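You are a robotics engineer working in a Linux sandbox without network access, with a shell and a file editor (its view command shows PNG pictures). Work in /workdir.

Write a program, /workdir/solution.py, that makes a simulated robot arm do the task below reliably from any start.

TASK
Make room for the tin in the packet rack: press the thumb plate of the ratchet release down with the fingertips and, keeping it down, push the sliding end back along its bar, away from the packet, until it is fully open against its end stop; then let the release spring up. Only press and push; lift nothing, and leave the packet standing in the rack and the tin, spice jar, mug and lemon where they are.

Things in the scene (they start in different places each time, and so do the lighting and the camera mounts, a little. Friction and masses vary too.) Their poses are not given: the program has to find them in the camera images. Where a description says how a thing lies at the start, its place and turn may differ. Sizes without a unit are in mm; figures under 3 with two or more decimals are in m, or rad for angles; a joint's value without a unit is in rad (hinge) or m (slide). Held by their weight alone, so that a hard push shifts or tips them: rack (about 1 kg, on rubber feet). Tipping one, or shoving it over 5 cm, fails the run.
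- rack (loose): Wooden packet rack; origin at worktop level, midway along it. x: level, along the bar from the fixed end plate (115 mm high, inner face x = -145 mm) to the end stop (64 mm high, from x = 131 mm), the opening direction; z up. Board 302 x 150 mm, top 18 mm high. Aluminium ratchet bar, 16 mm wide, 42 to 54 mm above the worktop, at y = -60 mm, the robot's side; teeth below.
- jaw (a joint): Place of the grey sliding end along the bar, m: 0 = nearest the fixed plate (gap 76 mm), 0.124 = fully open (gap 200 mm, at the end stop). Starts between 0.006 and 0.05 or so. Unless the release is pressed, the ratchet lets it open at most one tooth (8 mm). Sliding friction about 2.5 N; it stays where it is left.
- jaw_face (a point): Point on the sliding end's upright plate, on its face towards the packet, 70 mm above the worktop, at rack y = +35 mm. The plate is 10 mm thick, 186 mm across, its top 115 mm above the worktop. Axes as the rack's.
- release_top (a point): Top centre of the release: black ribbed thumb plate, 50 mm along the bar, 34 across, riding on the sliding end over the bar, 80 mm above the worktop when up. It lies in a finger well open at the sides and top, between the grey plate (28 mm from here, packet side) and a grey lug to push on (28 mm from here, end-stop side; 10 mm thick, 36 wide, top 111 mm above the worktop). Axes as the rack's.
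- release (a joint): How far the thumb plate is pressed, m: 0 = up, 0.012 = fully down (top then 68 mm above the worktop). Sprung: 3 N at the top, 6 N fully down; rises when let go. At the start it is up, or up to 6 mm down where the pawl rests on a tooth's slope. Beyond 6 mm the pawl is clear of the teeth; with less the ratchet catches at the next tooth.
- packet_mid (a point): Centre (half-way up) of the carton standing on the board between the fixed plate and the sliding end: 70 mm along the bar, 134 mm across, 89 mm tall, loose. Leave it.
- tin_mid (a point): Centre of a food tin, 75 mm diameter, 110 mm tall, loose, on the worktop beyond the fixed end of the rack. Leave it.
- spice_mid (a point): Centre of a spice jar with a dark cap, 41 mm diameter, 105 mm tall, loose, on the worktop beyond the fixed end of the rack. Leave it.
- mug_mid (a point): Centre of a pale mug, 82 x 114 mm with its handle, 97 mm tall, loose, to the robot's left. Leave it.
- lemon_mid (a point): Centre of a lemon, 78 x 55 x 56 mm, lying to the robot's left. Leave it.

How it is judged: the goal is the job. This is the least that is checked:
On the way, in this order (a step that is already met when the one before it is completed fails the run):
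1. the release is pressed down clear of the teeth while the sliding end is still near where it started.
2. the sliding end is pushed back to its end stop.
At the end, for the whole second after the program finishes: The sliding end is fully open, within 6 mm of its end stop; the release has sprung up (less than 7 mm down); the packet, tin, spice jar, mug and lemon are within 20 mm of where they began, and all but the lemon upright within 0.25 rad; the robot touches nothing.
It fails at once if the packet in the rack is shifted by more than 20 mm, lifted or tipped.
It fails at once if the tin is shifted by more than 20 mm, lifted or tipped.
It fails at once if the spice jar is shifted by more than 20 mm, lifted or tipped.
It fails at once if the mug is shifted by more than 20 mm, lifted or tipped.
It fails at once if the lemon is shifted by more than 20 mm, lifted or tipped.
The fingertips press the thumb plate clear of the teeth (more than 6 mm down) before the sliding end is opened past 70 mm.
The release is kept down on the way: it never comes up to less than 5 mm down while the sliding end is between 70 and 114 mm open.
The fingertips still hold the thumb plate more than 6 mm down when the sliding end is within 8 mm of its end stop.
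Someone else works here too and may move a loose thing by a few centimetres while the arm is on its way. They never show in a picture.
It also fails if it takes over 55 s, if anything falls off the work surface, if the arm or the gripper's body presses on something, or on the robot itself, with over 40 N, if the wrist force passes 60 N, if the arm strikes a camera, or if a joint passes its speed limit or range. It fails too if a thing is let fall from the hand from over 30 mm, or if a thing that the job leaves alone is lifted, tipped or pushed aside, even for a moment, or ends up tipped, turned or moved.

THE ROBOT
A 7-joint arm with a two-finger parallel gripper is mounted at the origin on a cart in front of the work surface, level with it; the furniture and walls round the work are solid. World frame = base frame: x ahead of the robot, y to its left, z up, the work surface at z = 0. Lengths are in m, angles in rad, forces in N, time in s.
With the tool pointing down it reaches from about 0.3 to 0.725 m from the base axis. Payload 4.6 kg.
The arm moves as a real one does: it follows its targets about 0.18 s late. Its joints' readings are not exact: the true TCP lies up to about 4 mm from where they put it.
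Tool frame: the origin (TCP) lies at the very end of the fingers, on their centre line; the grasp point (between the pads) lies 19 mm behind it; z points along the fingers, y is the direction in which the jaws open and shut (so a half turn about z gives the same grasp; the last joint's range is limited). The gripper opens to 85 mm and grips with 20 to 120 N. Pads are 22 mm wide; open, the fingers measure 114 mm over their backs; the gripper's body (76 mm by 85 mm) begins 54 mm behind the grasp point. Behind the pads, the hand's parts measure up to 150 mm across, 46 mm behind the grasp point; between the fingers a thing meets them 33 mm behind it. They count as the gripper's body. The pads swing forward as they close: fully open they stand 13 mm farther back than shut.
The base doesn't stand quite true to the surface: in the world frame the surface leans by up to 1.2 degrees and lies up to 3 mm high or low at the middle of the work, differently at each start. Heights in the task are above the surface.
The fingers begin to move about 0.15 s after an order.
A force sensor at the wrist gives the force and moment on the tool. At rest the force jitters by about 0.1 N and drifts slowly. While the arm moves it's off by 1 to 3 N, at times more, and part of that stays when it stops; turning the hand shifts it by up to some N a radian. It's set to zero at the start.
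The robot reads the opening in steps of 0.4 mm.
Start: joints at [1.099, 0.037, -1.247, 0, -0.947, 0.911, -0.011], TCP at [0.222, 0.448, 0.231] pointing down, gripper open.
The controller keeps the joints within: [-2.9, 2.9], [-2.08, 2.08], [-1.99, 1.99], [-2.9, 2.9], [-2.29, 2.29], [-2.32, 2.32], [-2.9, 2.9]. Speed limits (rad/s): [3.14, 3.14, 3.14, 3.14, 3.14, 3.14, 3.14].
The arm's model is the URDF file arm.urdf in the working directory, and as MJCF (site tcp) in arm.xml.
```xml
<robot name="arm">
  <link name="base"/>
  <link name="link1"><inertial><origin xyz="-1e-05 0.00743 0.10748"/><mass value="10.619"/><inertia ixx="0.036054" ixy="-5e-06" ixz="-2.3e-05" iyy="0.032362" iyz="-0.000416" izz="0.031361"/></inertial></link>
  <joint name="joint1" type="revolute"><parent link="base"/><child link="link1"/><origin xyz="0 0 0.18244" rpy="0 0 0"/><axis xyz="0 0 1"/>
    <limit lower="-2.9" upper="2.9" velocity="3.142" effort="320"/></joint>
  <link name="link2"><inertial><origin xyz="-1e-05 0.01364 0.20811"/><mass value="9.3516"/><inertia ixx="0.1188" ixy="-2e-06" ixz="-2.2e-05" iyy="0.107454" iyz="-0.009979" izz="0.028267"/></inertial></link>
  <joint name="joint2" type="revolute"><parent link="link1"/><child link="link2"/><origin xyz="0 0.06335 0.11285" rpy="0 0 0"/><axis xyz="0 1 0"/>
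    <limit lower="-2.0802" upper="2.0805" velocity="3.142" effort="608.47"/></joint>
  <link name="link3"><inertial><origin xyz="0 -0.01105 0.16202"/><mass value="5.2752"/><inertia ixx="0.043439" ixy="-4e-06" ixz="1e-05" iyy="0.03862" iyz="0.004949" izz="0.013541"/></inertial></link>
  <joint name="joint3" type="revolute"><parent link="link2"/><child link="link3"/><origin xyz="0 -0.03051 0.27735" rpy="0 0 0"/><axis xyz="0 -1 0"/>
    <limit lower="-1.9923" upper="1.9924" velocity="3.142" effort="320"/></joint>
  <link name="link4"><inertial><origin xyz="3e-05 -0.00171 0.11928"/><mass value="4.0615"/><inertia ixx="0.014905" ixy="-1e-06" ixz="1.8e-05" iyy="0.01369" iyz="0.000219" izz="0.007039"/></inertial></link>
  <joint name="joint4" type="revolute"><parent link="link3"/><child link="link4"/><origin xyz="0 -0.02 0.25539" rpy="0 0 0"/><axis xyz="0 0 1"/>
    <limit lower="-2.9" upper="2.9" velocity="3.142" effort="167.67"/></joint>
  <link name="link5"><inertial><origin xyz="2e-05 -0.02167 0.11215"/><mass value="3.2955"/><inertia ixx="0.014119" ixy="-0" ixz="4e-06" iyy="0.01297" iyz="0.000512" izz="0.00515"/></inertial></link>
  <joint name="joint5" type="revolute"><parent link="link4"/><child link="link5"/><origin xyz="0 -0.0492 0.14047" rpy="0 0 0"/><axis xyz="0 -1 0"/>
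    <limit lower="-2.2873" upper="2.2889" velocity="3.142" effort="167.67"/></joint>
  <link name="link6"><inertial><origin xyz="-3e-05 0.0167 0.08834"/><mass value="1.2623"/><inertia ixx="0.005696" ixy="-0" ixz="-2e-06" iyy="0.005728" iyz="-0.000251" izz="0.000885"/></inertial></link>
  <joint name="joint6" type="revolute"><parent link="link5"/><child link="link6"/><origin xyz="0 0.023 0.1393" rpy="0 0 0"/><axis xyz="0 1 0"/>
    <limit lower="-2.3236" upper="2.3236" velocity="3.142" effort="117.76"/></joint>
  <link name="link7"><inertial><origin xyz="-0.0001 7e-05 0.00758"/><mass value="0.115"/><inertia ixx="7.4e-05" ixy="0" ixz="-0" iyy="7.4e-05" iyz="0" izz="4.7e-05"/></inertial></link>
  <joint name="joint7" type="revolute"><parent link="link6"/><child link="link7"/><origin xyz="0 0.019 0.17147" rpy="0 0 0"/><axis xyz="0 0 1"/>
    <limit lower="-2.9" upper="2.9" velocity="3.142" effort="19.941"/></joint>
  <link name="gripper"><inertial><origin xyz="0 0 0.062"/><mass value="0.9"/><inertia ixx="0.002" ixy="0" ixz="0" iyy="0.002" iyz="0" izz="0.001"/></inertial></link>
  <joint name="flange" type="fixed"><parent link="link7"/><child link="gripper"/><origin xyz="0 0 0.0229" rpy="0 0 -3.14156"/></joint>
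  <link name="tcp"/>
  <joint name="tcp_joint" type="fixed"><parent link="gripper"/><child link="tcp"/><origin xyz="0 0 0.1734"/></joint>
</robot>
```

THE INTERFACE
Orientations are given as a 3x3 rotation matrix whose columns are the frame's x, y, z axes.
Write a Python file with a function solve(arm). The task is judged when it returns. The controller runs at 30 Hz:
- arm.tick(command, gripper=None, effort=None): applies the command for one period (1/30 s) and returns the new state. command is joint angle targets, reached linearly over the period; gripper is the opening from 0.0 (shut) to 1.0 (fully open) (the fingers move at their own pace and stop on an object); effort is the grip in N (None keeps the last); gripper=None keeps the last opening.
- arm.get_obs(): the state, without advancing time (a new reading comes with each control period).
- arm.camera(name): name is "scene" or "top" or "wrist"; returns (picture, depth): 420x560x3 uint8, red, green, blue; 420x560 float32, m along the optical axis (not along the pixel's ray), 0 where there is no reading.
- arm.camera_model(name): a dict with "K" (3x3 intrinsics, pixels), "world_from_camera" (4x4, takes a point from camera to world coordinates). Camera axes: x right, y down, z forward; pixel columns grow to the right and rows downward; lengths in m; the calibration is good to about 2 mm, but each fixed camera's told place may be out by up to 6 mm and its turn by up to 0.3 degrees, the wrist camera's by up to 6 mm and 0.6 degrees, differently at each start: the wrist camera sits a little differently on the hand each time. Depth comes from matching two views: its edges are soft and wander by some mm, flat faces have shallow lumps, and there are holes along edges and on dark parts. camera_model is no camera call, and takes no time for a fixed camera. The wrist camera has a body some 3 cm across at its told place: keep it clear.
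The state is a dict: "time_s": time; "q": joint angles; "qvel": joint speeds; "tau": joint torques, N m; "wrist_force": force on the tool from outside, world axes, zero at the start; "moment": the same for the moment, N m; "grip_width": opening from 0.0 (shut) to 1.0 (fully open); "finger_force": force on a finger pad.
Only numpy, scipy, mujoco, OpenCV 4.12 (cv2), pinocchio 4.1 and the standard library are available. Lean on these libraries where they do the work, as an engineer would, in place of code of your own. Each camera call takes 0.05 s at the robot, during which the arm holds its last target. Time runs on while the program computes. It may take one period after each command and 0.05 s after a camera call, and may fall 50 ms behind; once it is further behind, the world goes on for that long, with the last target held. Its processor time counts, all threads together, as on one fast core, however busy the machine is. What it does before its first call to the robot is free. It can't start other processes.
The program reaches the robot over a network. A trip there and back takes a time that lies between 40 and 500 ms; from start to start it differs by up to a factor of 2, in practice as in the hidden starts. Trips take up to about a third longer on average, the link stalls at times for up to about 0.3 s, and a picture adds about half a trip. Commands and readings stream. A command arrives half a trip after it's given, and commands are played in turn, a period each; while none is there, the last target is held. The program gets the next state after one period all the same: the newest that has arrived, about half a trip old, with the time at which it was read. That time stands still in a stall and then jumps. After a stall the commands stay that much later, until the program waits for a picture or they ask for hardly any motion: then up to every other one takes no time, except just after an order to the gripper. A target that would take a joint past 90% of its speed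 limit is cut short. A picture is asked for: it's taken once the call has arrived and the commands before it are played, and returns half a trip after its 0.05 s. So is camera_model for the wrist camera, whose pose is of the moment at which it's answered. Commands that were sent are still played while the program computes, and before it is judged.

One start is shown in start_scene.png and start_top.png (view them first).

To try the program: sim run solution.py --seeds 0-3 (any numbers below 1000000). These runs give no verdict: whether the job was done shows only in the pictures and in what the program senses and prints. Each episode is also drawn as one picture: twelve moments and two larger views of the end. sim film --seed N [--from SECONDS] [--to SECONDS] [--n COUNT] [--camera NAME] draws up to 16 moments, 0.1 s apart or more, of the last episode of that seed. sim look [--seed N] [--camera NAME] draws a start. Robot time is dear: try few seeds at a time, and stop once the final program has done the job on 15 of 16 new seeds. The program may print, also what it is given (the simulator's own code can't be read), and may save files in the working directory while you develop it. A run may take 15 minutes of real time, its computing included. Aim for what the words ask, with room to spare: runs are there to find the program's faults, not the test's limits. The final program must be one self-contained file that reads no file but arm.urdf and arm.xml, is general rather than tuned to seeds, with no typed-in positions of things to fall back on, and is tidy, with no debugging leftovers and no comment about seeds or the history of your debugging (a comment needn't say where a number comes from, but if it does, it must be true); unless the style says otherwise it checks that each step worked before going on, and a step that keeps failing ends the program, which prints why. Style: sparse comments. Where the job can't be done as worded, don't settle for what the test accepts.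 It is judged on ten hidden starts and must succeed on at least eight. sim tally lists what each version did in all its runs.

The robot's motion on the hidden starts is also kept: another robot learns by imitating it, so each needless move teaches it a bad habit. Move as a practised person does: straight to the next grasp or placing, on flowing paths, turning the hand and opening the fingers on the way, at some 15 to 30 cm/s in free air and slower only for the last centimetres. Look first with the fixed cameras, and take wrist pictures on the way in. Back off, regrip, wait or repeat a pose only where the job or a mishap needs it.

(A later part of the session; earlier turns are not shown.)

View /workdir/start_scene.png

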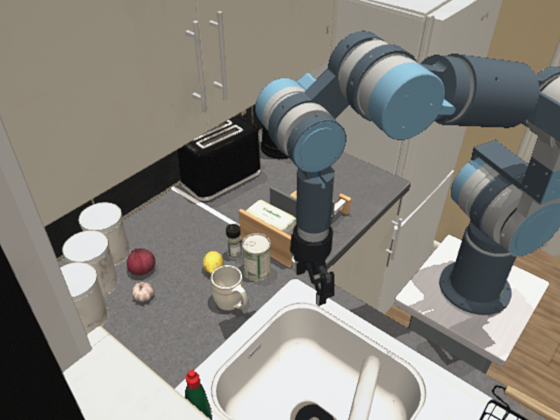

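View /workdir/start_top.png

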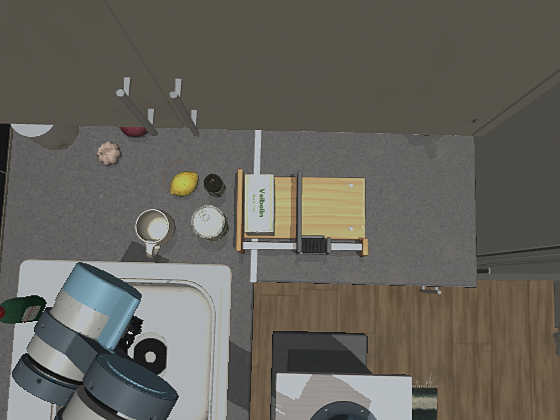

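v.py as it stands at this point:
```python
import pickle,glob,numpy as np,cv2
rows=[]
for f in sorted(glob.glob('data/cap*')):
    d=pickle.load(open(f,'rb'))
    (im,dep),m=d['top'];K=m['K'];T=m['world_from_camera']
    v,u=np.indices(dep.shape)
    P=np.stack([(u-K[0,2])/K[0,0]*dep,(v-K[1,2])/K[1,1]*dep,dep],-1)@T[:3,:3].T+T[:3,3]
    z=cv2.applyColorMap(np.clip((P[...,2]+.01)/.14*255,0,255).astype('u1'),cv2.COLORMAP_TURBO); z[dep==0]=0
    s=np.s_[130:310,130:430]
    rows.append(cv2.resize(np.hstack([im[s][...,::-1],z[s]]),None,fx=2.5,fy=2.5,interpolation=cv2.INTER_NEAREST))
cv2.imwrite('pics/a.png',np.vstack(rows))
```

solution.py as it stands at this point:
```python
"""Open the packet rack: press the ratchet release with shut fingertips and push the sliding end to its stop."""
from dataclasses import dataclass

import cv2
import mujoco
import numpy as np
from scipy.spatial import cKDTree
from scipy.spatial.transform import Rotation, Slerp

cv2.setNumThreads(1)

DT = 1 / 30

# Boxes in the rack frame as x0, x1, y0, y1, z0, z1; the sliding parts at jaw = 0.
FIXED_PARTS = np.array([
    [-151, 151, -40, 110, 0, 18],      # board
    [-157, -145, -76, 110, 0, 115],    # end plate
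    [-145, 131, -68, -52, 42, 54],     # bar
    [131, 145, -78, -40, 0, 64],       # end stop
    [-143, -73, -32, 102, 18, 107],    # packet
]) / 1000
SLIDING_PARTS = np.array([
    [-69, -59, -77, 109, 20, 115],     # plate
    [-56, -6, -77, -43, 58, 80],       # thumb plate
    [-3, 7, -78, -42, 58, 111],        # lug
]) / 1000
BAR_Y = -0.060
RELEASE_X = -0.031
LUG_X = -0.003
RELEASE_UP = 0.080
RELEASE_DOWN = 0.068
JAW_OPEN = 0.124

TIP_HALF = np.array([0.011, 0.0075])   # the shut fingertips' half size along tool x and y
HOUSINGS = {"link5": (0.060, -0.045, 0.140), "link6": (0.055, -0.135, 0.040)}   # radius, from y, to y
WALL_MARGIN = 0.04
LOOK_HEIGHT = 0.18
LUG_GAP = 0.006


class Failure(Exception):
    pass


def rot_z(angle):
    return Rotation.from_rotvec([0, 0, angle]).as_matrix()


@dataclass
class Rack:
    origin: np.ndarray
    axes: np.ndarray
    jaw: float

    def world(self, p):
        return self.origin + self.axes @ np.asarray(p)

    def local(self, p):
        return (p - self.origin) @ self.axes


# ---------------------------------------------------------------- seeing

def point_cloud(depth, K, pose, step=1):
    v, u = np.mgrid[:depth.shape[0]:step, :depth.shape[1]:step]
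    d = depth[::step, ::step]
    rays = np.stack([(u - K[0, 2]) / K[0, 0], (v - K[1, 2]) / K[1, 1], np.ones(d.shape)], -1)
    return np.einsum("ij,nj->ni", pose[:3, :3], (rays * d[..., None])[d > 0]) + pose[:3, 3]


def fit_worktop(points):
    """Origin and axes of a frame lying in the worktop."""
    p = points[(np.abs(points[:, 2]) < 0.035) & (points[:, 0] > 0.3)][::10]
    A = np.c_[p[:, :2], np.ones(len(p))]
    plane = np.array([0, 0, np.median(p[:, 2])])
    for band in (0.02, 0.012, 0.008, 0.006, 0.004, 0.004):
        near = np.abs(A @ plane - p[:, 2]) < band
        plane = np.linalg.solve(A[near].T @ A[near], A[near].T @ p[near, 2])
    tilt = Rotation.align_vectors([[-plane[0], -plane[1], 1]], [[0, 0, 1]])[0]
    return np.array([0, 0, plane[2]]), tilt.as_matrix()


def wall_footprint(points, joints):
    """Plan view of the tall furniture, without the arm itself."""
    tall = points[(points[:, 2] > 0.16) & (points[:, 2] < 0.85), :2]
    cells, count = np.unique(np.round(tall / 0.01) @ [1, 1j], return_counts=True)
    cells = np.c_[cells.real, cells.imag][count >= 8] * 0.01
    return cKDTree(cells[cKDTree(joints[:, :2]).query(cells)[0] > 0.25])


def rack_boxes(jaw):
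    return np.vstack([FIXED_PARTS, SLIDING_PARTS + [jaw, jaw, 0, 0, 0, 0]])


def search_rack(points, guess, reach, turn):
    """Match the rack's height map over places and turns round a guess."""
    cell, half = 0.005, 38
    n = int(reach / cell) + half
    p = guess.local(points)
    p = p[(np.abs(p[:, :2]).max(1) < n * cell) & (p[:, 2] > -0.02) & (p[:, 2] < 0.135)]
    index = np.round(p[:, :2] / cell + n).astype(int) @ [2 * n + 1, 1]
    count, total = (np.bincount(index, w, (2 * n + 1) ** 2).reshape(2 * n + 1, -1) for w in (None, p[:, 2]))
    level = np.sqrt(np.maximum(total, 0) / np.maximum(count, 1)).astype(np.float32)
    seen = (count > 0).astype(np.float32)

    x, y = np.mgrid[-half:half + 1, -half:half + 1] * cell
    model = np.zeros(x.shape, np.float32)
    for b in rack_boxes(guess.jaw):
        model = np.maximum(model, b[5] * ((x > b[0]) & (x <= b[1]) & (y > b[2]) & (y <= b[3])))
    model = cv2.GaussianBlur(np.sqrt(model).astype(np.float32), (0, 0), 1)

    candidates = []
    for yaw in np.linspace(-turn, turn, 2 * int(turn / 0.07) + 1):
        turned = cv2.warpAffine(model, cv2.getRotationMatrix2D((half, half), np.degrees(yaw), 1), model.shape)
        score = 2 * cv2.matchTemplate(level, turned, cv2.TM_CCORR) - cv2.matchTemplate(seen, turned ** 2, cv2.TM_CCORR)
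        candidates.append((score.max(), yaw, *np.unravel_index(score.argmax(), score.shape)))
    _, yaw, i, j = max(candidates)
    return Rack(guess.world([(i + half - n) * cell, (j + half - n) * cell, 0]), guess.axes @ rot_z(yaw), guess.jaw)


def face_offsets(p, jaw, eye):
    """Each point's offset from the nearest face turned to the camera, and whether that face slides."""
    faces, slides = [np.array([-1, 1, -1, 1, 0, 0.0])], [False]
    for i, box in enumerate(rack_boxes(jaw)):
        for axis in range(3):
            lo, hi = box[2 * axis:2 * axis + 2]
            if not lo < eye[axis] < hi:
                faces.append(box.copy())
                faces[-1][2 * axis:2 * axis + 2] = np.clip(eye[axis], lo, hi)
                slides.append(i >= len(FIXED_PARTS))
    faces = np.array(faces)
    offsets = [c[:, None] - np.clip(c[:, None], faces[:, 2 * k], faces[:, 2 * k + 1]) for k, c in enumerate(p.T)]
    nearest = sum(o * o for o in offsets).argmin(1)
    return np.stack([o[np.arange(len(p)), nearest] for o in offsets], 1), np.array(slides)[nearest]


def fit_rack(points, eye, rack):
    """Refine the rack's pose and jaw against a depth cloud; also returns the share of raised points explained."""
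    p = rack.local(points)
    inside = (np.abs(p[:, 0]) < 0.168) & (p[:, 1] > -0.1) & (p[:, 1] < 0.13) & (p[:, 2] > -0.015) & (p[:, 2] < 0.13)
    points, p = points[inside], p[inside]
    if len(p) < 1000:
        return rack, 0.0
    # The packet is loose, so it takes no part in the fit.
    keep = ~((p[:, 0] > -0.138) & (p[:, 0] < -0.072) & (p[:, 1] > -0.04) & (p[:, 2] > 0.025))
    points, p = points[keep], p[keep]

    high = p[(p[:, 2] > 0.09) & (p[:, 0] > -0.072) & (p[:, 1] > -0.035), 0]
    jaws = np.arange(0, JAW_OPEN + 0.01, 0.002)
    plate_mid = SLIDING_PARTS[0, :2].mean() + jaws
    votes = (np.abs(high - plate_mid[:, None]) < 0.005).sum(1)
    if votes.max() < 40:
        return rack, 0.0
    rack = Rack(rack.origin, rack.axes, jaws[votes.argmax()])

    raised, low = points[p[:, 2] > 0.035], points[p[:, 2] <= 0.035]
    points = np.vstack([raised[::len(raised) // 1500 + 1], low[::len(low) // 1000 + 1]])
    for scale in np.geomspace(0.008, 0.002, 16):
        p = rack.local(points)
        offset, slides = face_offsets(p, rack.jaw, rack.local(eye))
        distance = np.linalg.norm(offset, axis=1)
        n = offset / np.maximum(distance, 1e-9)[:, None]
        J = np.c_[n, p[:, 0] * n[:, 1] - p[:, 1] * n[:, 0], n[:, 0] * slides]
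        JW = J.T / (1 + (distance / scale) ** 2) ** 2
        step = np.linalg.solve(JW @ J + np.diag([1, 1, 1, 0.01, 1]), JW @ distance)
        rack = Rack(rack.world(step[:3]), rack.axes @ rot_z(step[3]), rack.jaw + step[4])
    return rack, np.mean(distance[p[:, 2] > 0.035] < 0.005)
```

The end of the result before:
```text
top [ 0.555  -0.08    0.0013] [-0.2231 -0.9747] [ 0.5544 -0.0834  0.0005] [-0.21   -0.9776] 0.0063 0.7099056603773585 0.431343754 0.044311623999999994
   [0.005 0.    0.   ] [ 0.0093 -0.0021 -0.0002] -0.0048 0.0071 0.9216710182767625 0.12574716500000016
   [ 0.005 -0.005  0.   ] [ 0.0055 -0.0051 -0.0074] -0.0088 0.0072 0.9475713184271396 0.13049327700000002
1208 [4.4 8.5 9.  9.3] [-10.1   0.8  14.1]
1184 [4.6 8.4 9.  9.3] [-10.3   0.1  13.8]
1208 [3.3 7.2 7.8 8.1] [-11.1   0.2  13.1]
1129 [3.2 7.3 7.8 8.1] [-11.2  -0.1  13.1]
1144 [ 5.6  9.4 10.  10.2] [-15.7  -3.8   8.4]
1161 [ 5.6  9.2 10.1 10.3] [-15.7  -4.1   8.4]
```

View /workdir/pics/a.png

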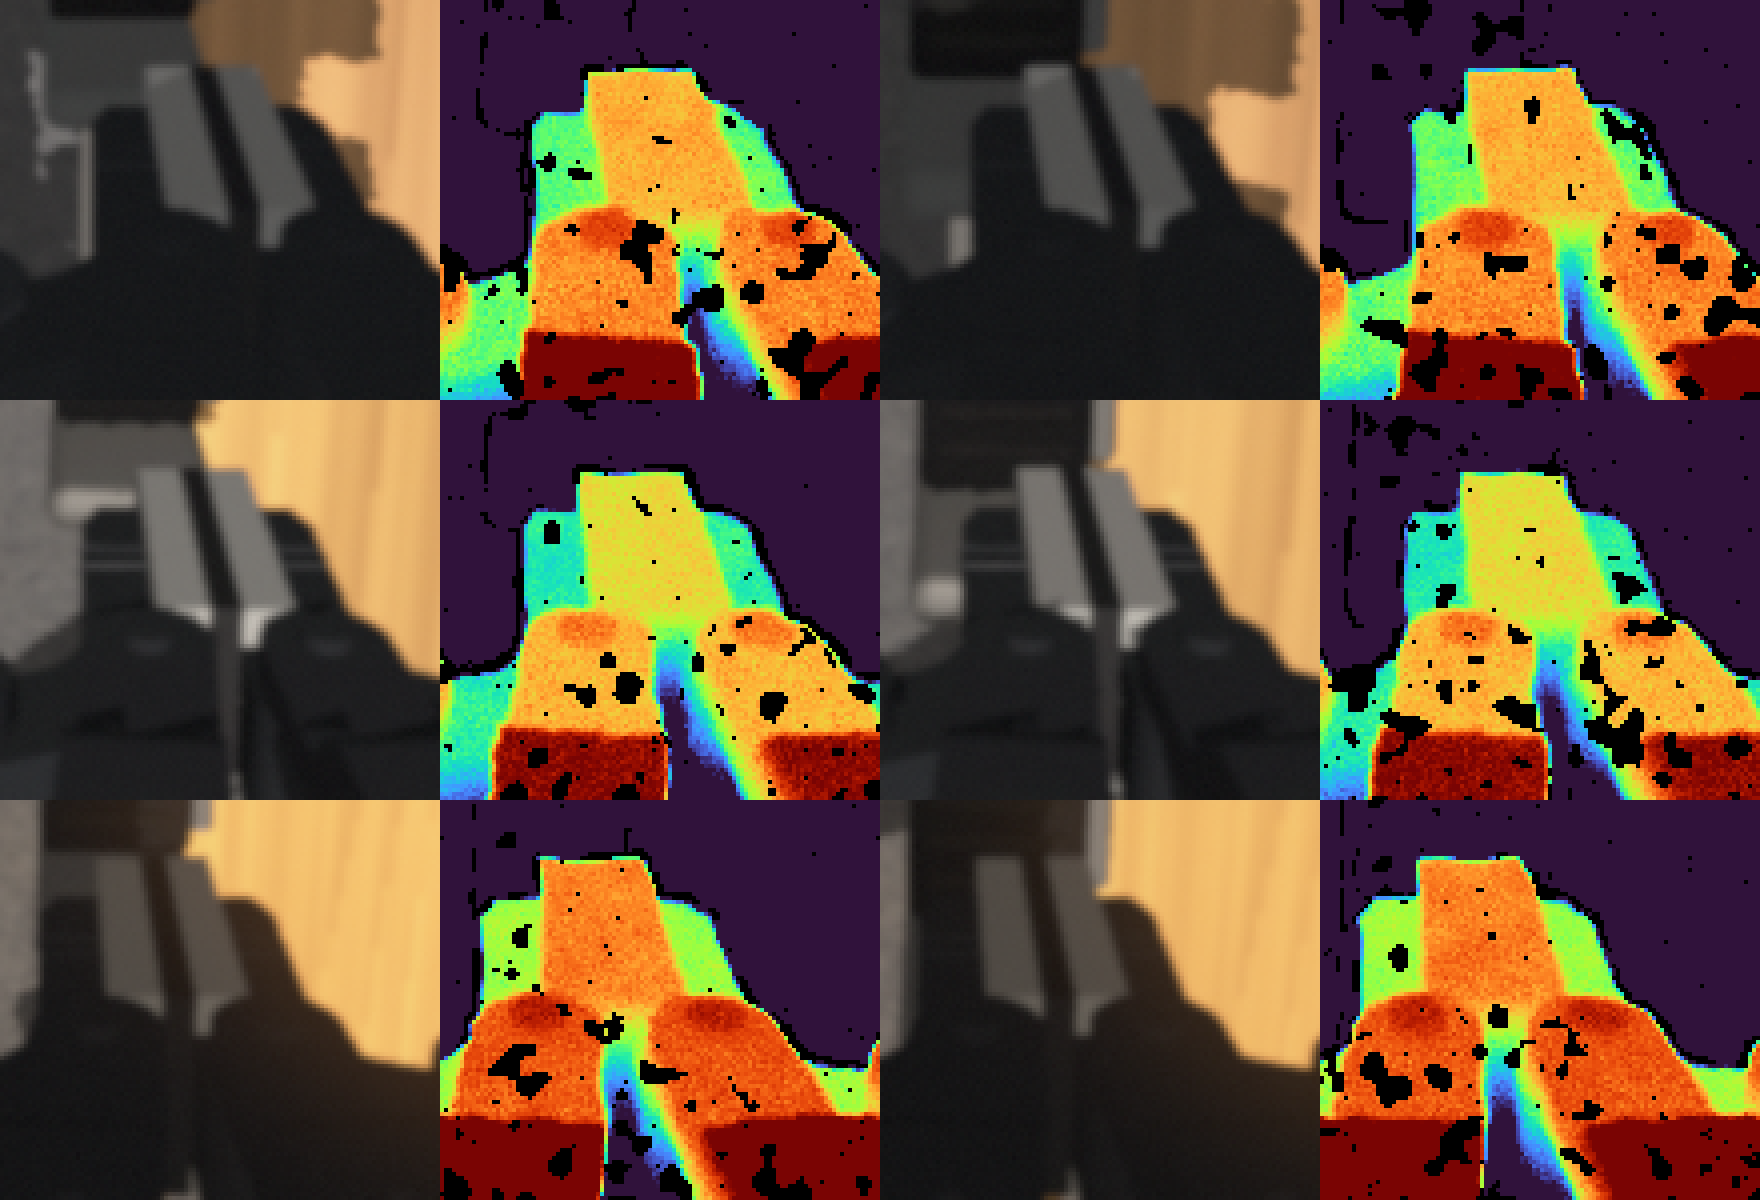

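```bash
cd /workdir; cat >> solution.py <<'E'


def fingertip_offset(points):
    """Where the wrist cloud (tool frame) shows the shut fingertips, less where they are: the camera's mounting error."""
    p = points[(np.abs(points[:, 0] - 0.01) < 0.014) & (np.abs(points[:, 1]) < 0.025) & (np.abs(points[:, 2] + 0.01) < 0.021)]
    if len(p) < 200:
        return np.zeros(3)
    side = np.percentile(p[:, 0], 75)
    face = p[np.abs(p[:, 0] - side) < 0.001]
    offset = np.array([side - TIP_HALF[0], np.median(face[:, 1]), np.percentile(face[:, 2], 99) + 0.001])
    return np.clip(offset, -0.009, 0.009)


# ---------------------------------------------------------------- moving

class Kinematics:
    def __init__(self):
        self.model = mujoco.MjModel.from_xml_path("arm.xml")
        self.data = mujoco.MjData(self.model)

    def pose(self, q):
        self.data.qpos[:] = q
        mujoco.mj_kinematics(self.model, self.data)
        return self.data.site_xpos[0].copy(), self.data.site_xmat[0].reshape(3, 3).copy()

    def joints(self, q):
        self.pose(q)
        return self.data.xpos.copy()

    def solve(self, q, position, axes, iterations=3):
        J = np.zeros((6, 7))
        for _ in range(iterations):
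            p, R = self.pose(q)
            mujoco.mj_comPos(self.model, self.data)
            mujoco.mj_jacSite(self.model, self.data, J[:3], J[3:], 0)
            error = np.r_[position - p, Rotation.from_matrix(axes @ R.T).as_rotvec()]
            step = J.T @ np.linalg.solve(J @ J.T + 1e-5 * np.eye(6), error)
            q = np.clip(q + step / max(1, np.abs(step).max() / 0.3), *self.model.jnt_range.T)
        return q

    def wrist_outline(self, q):
        self.pose(q)
        outline = []
        for name, (radius, y0, y1) in HOUSINGS.items():
            a, y = (g.ravel() for g in np.meshgrid(np.arange(8) * np.pi / 4, np.linspace(y0, y1, 6)))
            body = self.data.body(name)
            outline.append(body.xpos + np.c_[radius * np.cos(a), y, radius * np.sin(a)] @ body.xmat.reshape(3, 3).T)
        return np.vstack(outline)


def timed_path(corners, speeds, accel, start_speed=0.0, end_speed=0.0, rounding=0.02):
    """One point per period along a line with rounded corners; speeds holds each leg's limit."""
    corners = np.asarray(corners)
    marks = np.r_[0, np.cumsum(np.linalg.norm(np.diff(corners, axis=0), axis=1))]
    s = np.linspace(0, marks[-1], 400)
    width = np.minimum(rounding, np.minimum(s, marks[-1] - s))
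    window = s[:, None] + width[:, None] * np.linspace(-1, 1, 21)
    points = np.stack([np.interp(window, marks, c).mean(1) for c in corners.T], 1)
    squared = np.asarray(speeds, float)[np.clip(np.searchsorted(marks, s) - 1, 0, len(speeds) - 1)] ** 2
    squared[[0, -1]] = start_speed ** 2, end_speed ** 2
    v = np.sqrt((squared + 2 * accel * np.abs(s - s[:, None])).min(1))
    t = np.r_[0, np.cumsum(2 * np.diff(s) / (v[1:] + v[:-1]))]
    ticks = np.linspace(0, t[-1], int(np.ceil(t[-1] / DT)) + 1)[1:]
    return np.stack([np.interp(ticks, t, c) for c in points.T], 1)


class Robot:
    def __init__(self, arm, kinematics):
        self.arm, self.kin = arm, kinematics
        camera = arm.camera_model("wrist")
        self.state = arm.get_obs()
        self.q = np.array(self.state["q"])
        self.target, self.axes = self.kin.pose(self.q)
        self.wrist_K = camera["K"]
        self.mount = np.eye(4)
        self.mount[:3] = self.axes.T @ (camera["world_from_camera"][:3] - np.outer(self.target, [0, 0, 0, 1]))
        self.forces = [self.state["wrist_force"]]

    @property
    def tcp(self):
        return self.kin.pose(self.state["q"])[0]

    def force(self, periods=3):
        return np.mean(self.forces[-periods:], axis=0)

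    def step(self, target):
        self.target = target
        self.q = self.kin.solve(self.q, target, self.axes)
        self.state = self.arm.tick(self.q, gripper=0.0, effort=40)
        self.forces.append(self.state["wrist_force"])

    def hold(self, periods):
        for _ in range(periods):
            self.step(self.target)

    def move(self, corners, speeds, accel=0.5, axes=None, until=None, **profile):
        """Follow a path, turning to axes on the way; True if until() cut it short."""
        path = timed_path([self.target, *corners], speeds, accel, **profile)
        turn = Slerp([0, 1], Rotation.from_matrix([self.axes, self.axes if axes is None else axes]))
        u = np.linspace(0, 1, len(path) + 1)[1:]
        for point, self.axes in zip(path, turn(u * u * (3 - 2 * u)).as_matrix()):
            self.step(point)
            if until and until():
                return True
        return False

    def wrist_cloud(self):
        """World points from the wrist camera, corrected by where it sees the fingertips, and its place."""
        self.hold(4)
        depth = self.arm.camera("wrist")[1]
        self.state = self.arm.get_obs()
        p, R = self.kin.pose(self.state["q"])
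        points = point_cloud(depth, self.wrist_K, self.mount)
        offset = fingertip_offset(points)
        points = points[::3] - offset
        return p + np.einsum("ij,nj->ni", R, points[points[:, 2] > 0.015]), p + R @ (self.mount[:3, 3] - offset)


# ---------------------------------------------------------------- the job

def survey(robot):
    """The rack and the tall furniture, from the top camera."""
    camera = robot.arm.camera_model("top")
    pose = camera["world_from_camera"]
    for _ in range(3):
        points = point_cloud(robot.arm.camera("top")[1], camera["K"], pose)
        origin, axes = fit_worktop(points)
        # Search all the arm's reach; the bar is on the robot's side, so the rack opens to the right.
        ahead = Rack(origin + axes @ [0.5, 0, 0], axes @ rot_z(-np.pi / 2), 0.028)
        rack, quality = fit_rack(points, pose[:3, 3], search_rack(points, ahead, 0.35, 0.85))
        if quality > 0.5:
            return rack, wall_footprint(points, robot.kin.joints(robot.q))
    raise Failure("the top camera does not show the rack")


def look(robot, guess):
    points, eye = robot.wrist_cloud()
    rack, quality = fit_rack(points, eye, search_rack(points, guess, 0.08, 0.35))
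    return rack if quality > 0.75 else None


def look_point(rack):
    return rack.world([RELEASE_X + 0.6 * rack.jaw, BAR_Y, LOOK_HEIGHT])


def hand_axes(robot, rack, walls):
    """Jaws across the bar, camera on the packet's side, leaning no more than keeps the wrist off the furniture."""
    ends = [rack.world([LUG_X + jaw - 0.011, BAR_Y, RELEASE_UP]) for jaw in (rack.jaw, JAW_OPEN)]
    leans = [(along, across) for along in (5, 8, 11, 14) for across in (0, 5, 10, 15, 20)]
    q, tried = robot.q, []
    for along, across in sorted(leans, key=lambda lean: np.hypot(2 * (lean[0] - 5), lean[1])):
        axes = rack.axes @ Rotation.from_euler("yx", [-along, across], degrees=True).as_matrix() @ np.diag([-1, 1, -1])
        clearance = np.inf
        for end in ends:
            q = robot.kin.solve(q, end, axes, 8)
            clearance = min(clearance, walls.query(robot.kin.wrist_outline(q)[:, :2])[0].min())
        if clearance > WALL_MARGIN:
            return axes
        tried.append((clearance, axes))
    clearance, axes = max(tried, key=lambda t: t[0])
    if clearance < 0.015:
        raise Failure("the rack stands too near the furniture for the wrist")
    return axes


def approach(robot, rack, walls):
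    """Go above the release and find the rack again from there."""
    for _ in range(4):
        robot.move([look_point(rack)], [0.28], axes=hand_axes(robot, rack, walls))
        seen = look(robot, rack)
        if seen and np.linalg.norm(look_point(seen) - robot.target) < 0.05:
            return seen
        rack = seen or rack
        if not seen:
            robot.move([robot.target + [0, 0, 0.06]], [0.2])
            rack = look(robot, rack) or rack
    raise Failure("the wrist camera does not show the rack")


def tip_reach(rack, axes):
    """How far the fingertips' corners stand out from the TCP along the bar and downwards."""
    reach = np.abs(rack.axes.T @ axes)[:, :2] @ TIP_HALF
    return reach[0], reach[2]


def press(robot, rack, axes):
    """Press the thumb plate until it bottoms, then ease off; returns the TCP in the rack frame and the force offset."""
    ahead, below = tip_reach(rack, axes)
    x = LUG_X + rack.jaw - ahead - LUG_GAP
    bottom = RELEASE_DOWN + below

    def at(z):
        return rack.world([x, BAR_Y, z])

    def load():
        return (robot.force() - zero) @ rack.axes[:, 2]

    robot.hold(3)
    zero = robot.force()
    corners = [rack.world([x - 0.004, BAR_Y, 0.135]), at(bottom + 0.025), at(bottom + 0.014), at(bottom + 0.002), at(bottom - 0.007)]
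    if not robot.move(corners, [0.15, 0.12, 0.05, 0.02, 0.004], 0.4, axes=axes, until=lambda: load() > 9, end_speed=0.004, rounding=0.01):
        return None
    z = rack.local(robot.tcp)[2]
    if z > bottom + 0.007:
        return None
    return np.array([x, BAR_Y, z + 0.002]), zero


def push(robot, rack, start, zero):
    """Slide along the bar until the end stop is felt; True if it was felt where it should be."""
    stop = start + [JAW_OPEN - rack.jaw + LUG_GAP, 0, 0]

    def blocked():
        return (zero - robot.force()) @ rack.axes[:, 0] > 9

    robot.move([rack.world(start)], [0.03])
    corners = [rack.world(stop + [dx, 0, 0]) for dx in (-0.003, 0.007)]
    felt = robot.move(corners, [0.08, 0.005], 0.2, until=blocked, end_speed=0.005)
    return felt and rack.local(robot.tcp)[0] > stop[0] - LUG_GAP - 0.005


def withdraw(robot, rack):
    """Come off the lug and rise out of the well, which lets the release spring up."""
    x, y, z = rack.local(robot.tcp)
    corners = [[x - 0.0015, y, z + 0.002], [x - 0.002, y, z + 0.016], [x - 0.012, y, 0.17]]
    robot.move([rack.world(c) for c in corners], [0.04, 0.06, 0.18], rounding=0.002)


def open_rack(robot):
    rack, walls = survey(robot)
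    for _ in range(3):
        rack = approach(robot, rack, walls)
        pressed = press(robot, rack, hand_axes(robot, rack, walls))
        at_stop = pressed is not None and push(robot, rack, *pressed)
        withdraw(robot, rack)
        if pressed is None:
            trouble = "the thumb plate was not felt to bottom where it should"
            continue
        seen, quality = fit_rack(*robot.wrist_cloud(), rack)
        if quality > 0.75:
            rack = seen
        if rack.jaw > JAW_OPEN - 0.005 or (at_stop and quality <= 0.75):
            return
        trouble = "the sliding end did not reach its end stop"
    raise Failure(trouble)


def solve(arm):
    kinematics = Kinematics()
    try:
        open_rack(Robot(arm, kinematics))
        print("The rack is open.")
    except Failure as failure:
        print(f"Gave up: {failure}.")
E
cat > hooks.py <<'E'


# ---- dev logging
import pickle as _pk, time as _tm
_solve=solve
_L={'ticks':[],'pics':[],'ev':[]}
class _Proxy:
    def __init__(s,a): s.a=a
    def __getattr__(s,n): return getattr(s.a,n)
    def tick(s,q,**k):
        o=s.a.tick(q,**k);_L['ticks'].append((q.copy(),o));return o
    def camera(s,n):
        c=s.a.camera(n);_L['pics'].append((n,c,s.a.get_obs(),s.a.camera_model(n) if n!='wrist' else None));return c
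def _wrap(n):
    f=globals()[n]
    def g(*a,**k):
        i=len(_L['ticks']);r=f(*a,**k)
        def c(x):
            if isinstance(x,Rack): return dict(origin=x.origin,axes=x.axes,jaw=x.jaw)
            if isinstance(x,tuple): return tuple(c(y) for y in x)
            return None if isinstance(x,cKDTree) else x
        _L['ev'].append((n,i,len(_L['ticks']),c(r)));return r
    globals()[n]=g
for _n in('survey','fit_rack','approach','press','push','withdraw','fingertip_offset','hand_axes'):_wrap(_n)
def solve(arm):
    try:_solve(_Proxy(arm))
    finally:
        o=[e for e in _L['ev'] if e[0]=='fit_rack'][0][3][0]['origin'];name=f'{o[0]*1000:.0f}_{o[1]*1000:.0f}';print(name)
        _pk.dump(_L,open(f'log/{name}.pkl','wb'))
E
cat > rep.py <<'E'
import sys,pickle,glob,os
from solution import *
np.set_printoptions(precision=1,suppress=True,linewidth=200,floatmode='fixed')
K=Kinematics()
def rep(f,img=None):
    L=pickle.load(open(f,'rb'));print('==',f);top=None;T=L['ticks'];rack=None
    tm=lambda i:T[min(i,len(T)-1)][1]['time_s']
    for n,a,b,r in L['ev']:
        if n=='fit_rack':
            k=Rack(**r[0]);top=top or k
            print(f' fit t={tm(a):.1f} d={top.local(k.origin)*1000} yaw={np.degrees(np.arctan2(*(top.axes.T@k.axes)[[1,0],0])):.1f} jaw={k.jaw*1000:.1f} q={r[1]:.2f}')
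        elif n=='fingertip_offset':print(' tipoff',r*1000)
        elif n=='hand_axes':ax=r;print(' lean',np.degrees(np.arcsin((top.axes.T@r)[:2,2])))
        elif n=='approach':rack=Rack(**r);i0=b
        elif n=='press':print(f' press t={tm(a):.1f}-{tm(b):.1f}',r and (r[0]*1000,'corner z',round((r[0][2]-tip_reach(rack,ax)[1])*1000,1)))
        elif n=='push':print(f' push t={tm(a):.1f}-{tm(b):.1f}',r)
    if rack is None:return np.zeros((420,1500,3),'u1')
    ah,be=tip_reach(rack,ax);z0=T[i0+2][1]['wrist_force']
    X=np.array([np.r_[(rack.local(K.pose(q)[0])-[LUG_X+JAW_OPEN-ah,BAR_Y,RELEASE_DOWN+be])*1000,(rack.local(K.pose(o['q'])[0])-[LUG_X+JAW_OPEN-ah,BAR_Y,RELEASE_DOWN+be])*1000,(o['wrist_force']-z0)@rack.axes] for q,o in T[i0:]])
    print(' peak F along/across/up',np.abs(X[:,6:]).max(0),'max x',X[:,3].max().round(1),'min z',X[:,5].min().round(1))
    if '-v' in sys.argv:
        for i,x in enumerate(X): 
            if x[5]<20 and i%2==0:print(i,x)
    A=np.full((300,1500,3),255,'u1')
    for v in range(-15,30,5):cv2.line(A,(0,200-v*7),(1500,200-v*7),(0,0,0) if v==0 else (220,220,220))
    for c,col in((3,(255,150,0)),(5,(0,180,0)),(6,(255,0,0)),(7,(180,180,180)),(8,(0,0,255))):
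        cv2.polylines(A,[np.c_[np.arange(len(X))*5,200-np.clip(X[:,c]*(-1 if c==6 else 1),-20,40)*7].astype('i4')],False,col,1,cv2.LINE_AA)
    cv2.putText(A,f,(5,290),0,.5,(0,0,0));return A
n=int(sys.argv[1]);fs=sorted(glob.glob('log/*.pkl'),key=os.path.getmtime)[-n:]
cv2.imwrite('pics/a.png',np.vstack([rep(f) for f in fs]))
E
mkdir -p log; cat solution.py hooks.py > dev.py; sim run dev.py --seeds 1-2; python rep.py 2
```

View /workdir/pics/a.png

```text
seed 1: ran (12.37 s, 0.54 s of it while the program computed)
  peaks (forces smoothed over 0.04 s; joint_speed as a share of its limit): {'wrist_N': 44.16, 'joint_speed': 0.33}
  printed:
    The rack is open.
    538_171
seed 2: ran (12.81 s, 0.61 s of it while the program computed)
  peaks (forces smoothed over 0.04 s; joint_speed as a share of its limit): {'wrist_N': 43.53, 'joint_speed': 0.24}
  printed:
    The rack is open.
    495_153
seed 1 drawn, picture: /workdir/pics/film_9_1.png
seed 2 drawn, picture: /workdir/pics/film_9_2.png
2 run
== log/538_171.pkl
 fit t=0.7 d=[0.0 0.0 0.0] yaw=0.0 jaw=51.0 q=0.71
 lean [5.0 0.0]
 tipoff [-1.0 -3.6 -5.7]
 fit t=3.3 d=[15.3  0.7 -1.5] yaw=-0.0 jaw=47.9 q=0.95
 lean [ 5.0 -0.0]
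 press t=3.3-5.6 (array([ 27.9, -60.0,  74.8]), 'corner z', np.float64(73.9))
 push t=5.6-9.2 False
 tipoff [-1.1 -3.5 -4.8]
 fit t=10.4 d=[14.8 -3.0  1.2] yaw=0.5 jaw=127.6 q=0.93
 peak F along/across/up [ 8.7 11.7 42.8] max x 5.3 min z 3.3
== log/495_153.pkl
 fit t=0.8 d=[0.0 0.0 0.0] yaw=-0.0 jaw=15.9 q=0.73
 lean [ 5.0 -0.0]
 tipoff [-3.3  1.0 -4.0]
 fit t=3.3 d=[ 9.4 -3.3 -6.2] yaw=-1.1 jaw=15.9 q=0.93
 lean [ 5.0 -0.1]
 press t=3.3-5.6 (array([ -4.1, -60.0,  74.3]), 'corner z', np.float64(73.4))
 push t=5.6-9.6 False
 tipoff [-3.3  1.0 -3.8]
 fit t=10.8 d=[11.0 -5.7 -2.7] yaw=-0.6 jaw=124.4 q=0.94
 peak F along/across/up [ 7.4 10.3 42.9] max x 4.7 min z 2.8
```

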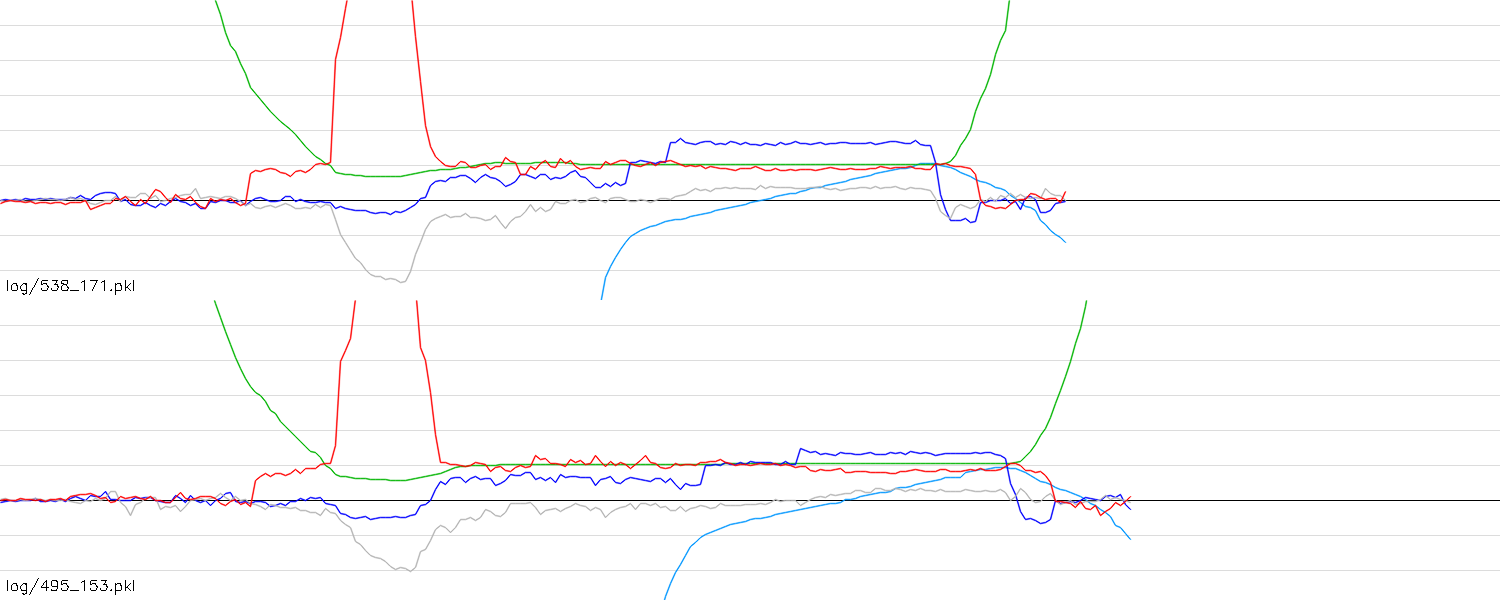

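View /workdir/pics/film_9_1.png

```bash
cd /workdir; python - <<'E'
s=open('solution.py').read()
s=s.replace("""    offset = np.array([side - TIP_HALF[0], np.median(face[:, 1]), np.percentile(face[:, 2], 99) + 0.001])
    return np.clip(offset, -0.009, 0.009)""","""    seen = np.array([side, np.median(face[:, 1]), np.percentile(face[:, 2], 99)])
    return np.clip(seen - TIP_EDGE_SEEN, -0.009, 0.009)""")
s=s.replace("HOUSINGS =","TIP_EDGE_SEEN = np.array([0.0095, 0, -0.0055])   # their near edge in a true camera's soft-edged depth\nHOUSINGS =")
s=s.replace("LUG_GAP = 0.006","LUG_GAP = 0.004\nPRESS_DEPTH = 0.0095")
s=s.replace("RELEASE_DOWN = 0.068\n","")
s=s.replace("self.hold(4)","self.hold(6)")
a=s.index("def press(");b=s.index("def open_rack")
s=s[:a]+'''def press(robot, rack, axes):
    """Press the thumb plate most of the way down; returns the TCP to push from, in the rack frame, or None."""
    ahead, below = tip_reach(rack, axes)
    x = LUG_X + rack.jaw - ahead - LUG_GAP
    top = RELEASE_UP + below
    robot.tare()
    trace = []

    def solid():
        trace.append((rack.local(robot.tcp)[2], robot.force(1) @ rack.axes[:, 2]))
        return robot.force(2) @ rack.axes[:, 2] > 11

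    corners = [[x - 0.005, BAR_Y, 0.135], [x, BAR_Y, top + 0.012], [x, BAR_Y, top + 0.003], [x, BAR_Y, top - 0.008]]
    bottomed = robot.move([rack.world(c) for c in corners], [0.16, 0.12, 0.05, 0.022], 0.4, axes, solid, rounding=0.01)
    for _ in range(30):
        if bottomed or trace[-1][0] < top - 0.0075:
            break
        robot.hold(1)
        bottomed = solid()
    z, load = np.array(trace).T
    if bottomed:
        return np.array([x, BAR_Y, z[-1] + 0.003]) if z[-1] < top - 0.005 else None

    # The spring's preload makes a step in the force where the plate is met.
    rise = np.convolve(load, np.r_[np.ones(4), -np.ones(4)] / 4, "valid") * (z[3:-4] < top + 0.007)
    if rise.max() < 1.8 or load[-3:].mean() < 2:
        return None
    met = z[rise.argmax() + 3:][:2].mean()
    # The plate may have started up to 6 mm down, so the touch only bounds the height from the picture.
    return np.array([x, BAR_Y, np.clip(top, met, met + 0.006) - PRESS_DEPTH])


def push(robot, rack, start):
    """Slide along the bar, release held down, until the end stop is felt; True if it was, where it should be."""
    stop = start + [JAW_OPEN - rack.jaw, 0, 0]
    first = len(robot.forces)

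    def resistance(periods):
        return -robot.force(periods) @ rack.axes[:, 0]

    corners = [start + [0.002, 0, 0], stop - [0.002, 0, 0]]
    if robot.move([rack.world(c) for c in corners], [0.02, 0.1], 0.2, until=lambda: resistance(8) > 6.5,
                  end_speed=0.006, rounding=0.002):
        return False
    sliding = resistance(min(20, len(robot.forces) - first))

    def at_stop():
        return rack.local(robot.tcp)[0] > stop[0] - 0.002 and resistance(3) > sliding + 1.7

    # The fingertips drag the plate or bear on the lug, so the stop may come anywhere within LUG_GAP.
    beyond = rack.world(stop + [LUG_GAP + 0.006, 0, 0])
    return robot.move([beyond], [0.006], until=at_stop, start_speed=0.006, end_speed=0.006)


def withdraw(robot, rack):
    """Ease off the lug and rise out of the well, which lets the release spring up."""
    x, y, z = rack.local(robot.target)
    corners = [[x - 0.0008, y, z + 0.001], [x - 0.001, y, z + 0.014], [x - 0.01, y, LOOK_HEIGHT]]
    robot.move([rack.world(c) for c in corners], [0.04, 0.08, 0.2], rounding=0.001)


'''+s[b:]
s=s.replace("push(robot, rack, *pressed)","push(robot, rack, pressed)")
s=s.replace("was not felt to bottom where","was not felt where")
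s=s.replace('''        self.forces = [self.state["wrist_force"]]
''','''        self.tare()
''')
s=s.replace('''    def force(self, periods=3):
''','''    def tare(self):
        self.force_zero = np.array(self.state["wrist_force"])
        self.forces = [np.zeros(3)]

    def force(self, periods):
''')
s=s.replace('self.forces.append(self.state["wrist_force"])','self.forces.append(self.state["wrist_force"] - self.force_zero)')
s=s.replace("    first = len(robot.forces)\n","").replace("resistance(min(20, len(robot.forces) - first))","resistance(20)")
open('solution.py','w').write(s)
r=open('rep.py').read()
r=r.replace("K=Kinematics()","K=Kinematics();RELEASE_DOWN=.068").replace("r and (r[0]*1000,'corner z',round((r[0][2]-tip_reach(rack,ax)[1])*1000,1))","None if r is None else ('corner z',round((r[2]-tip_reach(rack,ax)[1])*1000,1))")
r=r.replace("    if '-v'","    c=np.argmax((X[:,8]>2.3)&(X[:,5]<18));print(' contact z',X[c-1:c+1,5],'total t',round(tm(10**6),1))\n    if '-v'")
open('rep.py','w').write(r)
E
cat solution.py hooks.py > dev.py; sim run dev.py --seeds 0,3,12,19 || (sim run dev.py --seeds 0; sim run dev.py --seeds 3;sim run dev.py --seeds 12;sim run dev.py --seeds 19); python rep.py 4
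```

View /workdir/pics/a.png

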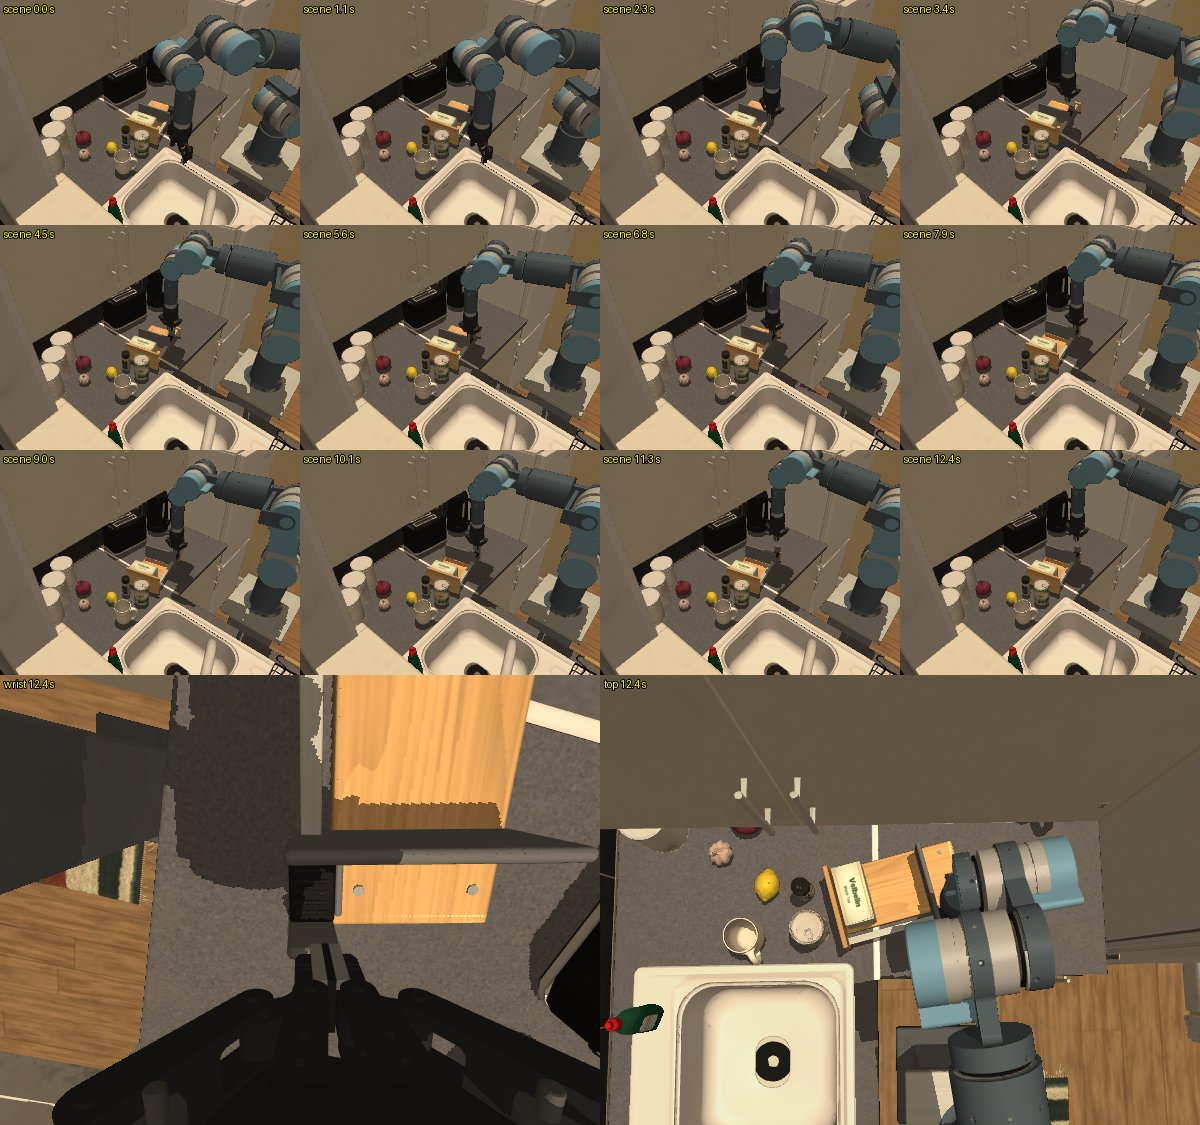

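```text
seed 0: ran (11.97 s, 0.52 s of it while the program computed)
  peaks (forces smoothed over 0.04 s; joint_speed as a share of its limit): {'wrist_N': 7.55, 'joint_speed': 0.24}
  printed:
    The rack is open.
    554_-83
seed 3: ran (12.09 s, 0.63 s of it while the program computed)
  peaks (forces smoothed over 0.04 s; joint_speed as a share of its limit): {'wrist_N': 7.92, 'joint_speed': 0.35}
  printed:
    The rack is open.
    560_143
seed 12: ran (11.6 s, 0.53 s of it while the program computed)
  peaks (forces smoothed over 0.04 s; joint_speed as a share of its limit): {'wrist_N': 18.62, 'joint_speed': 0.34}
  printed:
    The rack is open.
    580_85
seed 19: ran (11.63 s, 0.37 s of it while the program computed)
  peaks (forces smoothed over 0.04 s; joint_speed as a share of its limit): {'wrist_N': 8.41, 'joint_speed': 0.23}
  printed:
    The rack is open.
    546_142
seed 0 drawn, picture: /workdir/pics/film_13_0.png
seed 3 drawn, picture: /workdir/pics/film_13_3.png
seed 12 drawn, picture: /workdir/pics/film_13_12.png
seed 19 drawn, picture: /workdir/pics/film_13_19.png
4 run
== log/560_143.pkl
 fit t=1.0 d=[0.0 0.0 0.0] yaw=0.0 jaw=52.4 q=0.67
 lean [5.0 5.0]
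 tipoff [ 3.0  0.6 -1.9]
 fit t=4.0 d=[ 4.6 -2.4  1.5] yaw=-0.3 jaw=47.0 q=0.93
 lean [5.0 5.0]
 press t=4.0-6.2 ('corner z', np.float64(70.5))
 push t=6.2-8.7 True
 tipoff [ 3.0  0.7 -0.9]
 fit t=9.9 d=[ 3.8 -4.5  3.2] yaw=-0.2 jaw=125.8 q=0.94
 peak F along/across/up [6.7 3.1 5.2] max x -0.2 min z 2.1
 contact z [10.8 10.6] total t 9.9
== log/554_-83.pkl
 fit t=0.8 d=[0.0 0.0 0.0] yaw=-0.0 jaw=6.3 q=0.73
 lean [ 5.0 -0.0]
 tipoff [-0.5  2.0 -1.0]
 fit t=4.0 d=[ 6.7 -5.6 -1.1] yaw=-0.3 jaw=7.1 q=0.95
 lean [ 5.0 -0.0]
 press t=4.0-6.1 ('corner z', np.float64(70.5))
 push t=6.1-8.8 True
 tipoff [-0.6  2.1 -1.9]
 fit t=10.1 d=[ 6.7 -7.3 -1.4] yaw=-0.1 jaw=125.0 q=0.94
 peak F along/across/up [6.8 2.8 6.0] max x -0.6 min z 2.2
 contact z [12.4 11.6] total t 10.1
== log/580_85.pkl
 fit t=0.9 d=[0.0 0.0 0.0] yaw=0.0 jaw=6.6 q=0.65
 lean [8.0 5.0]
 tipoff [ 4.5 -0.2 -2.8]
 fit t=3.9 d=[11.0 -6.4  4.5] yaw=0.1 jaw=6.6 q=0.94
 lean [8.0 5.0]
 press t=3.9-6.0 ('corner z', np.float64(70.5))
 push t=6.0-8.5 True
 tipoff [ 4.6 -0.2 -2.6]
 fit t=9.7 d=[ 8.1 -8.0  5.7] yaw=-0.1 jaw=125.4 q=0.93
 peak F along/across/up [14.3  3.0 13.3] max x -3.0 min z 1.9
 contact z [20.7 17.8] total t 9.7
== log/546_142.pkl
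 fit t=0.8 d=[0.0 0.0 0.0] yaw=-0.0 jaw=36.2 q=0.75
 lean [5.0 5.0]
 tipoff [ 1.0 -2.6  1.6]
 fit t=3.6 d=[12.8 -2.7  3.3] yaw=-1.9 jaw=39.9 q=0.96
 lean [ 5.0 -0.2]
 press t=3.6-5.9 ('corner z', np.float64(70.5))
 push t=5.9-8.5 True
 tipoff [ 1.0 -2.8  1.2]
 fit t=9.7 d=[18.4 -4.7  4.1] yaw=-1.8 jaw=119.9 q=0.93
 peak F along/across/up [8.0 3.9 5.3] max x 0.9 min z 2.4
 contact z [10.3 10.0] total t 9.7
```

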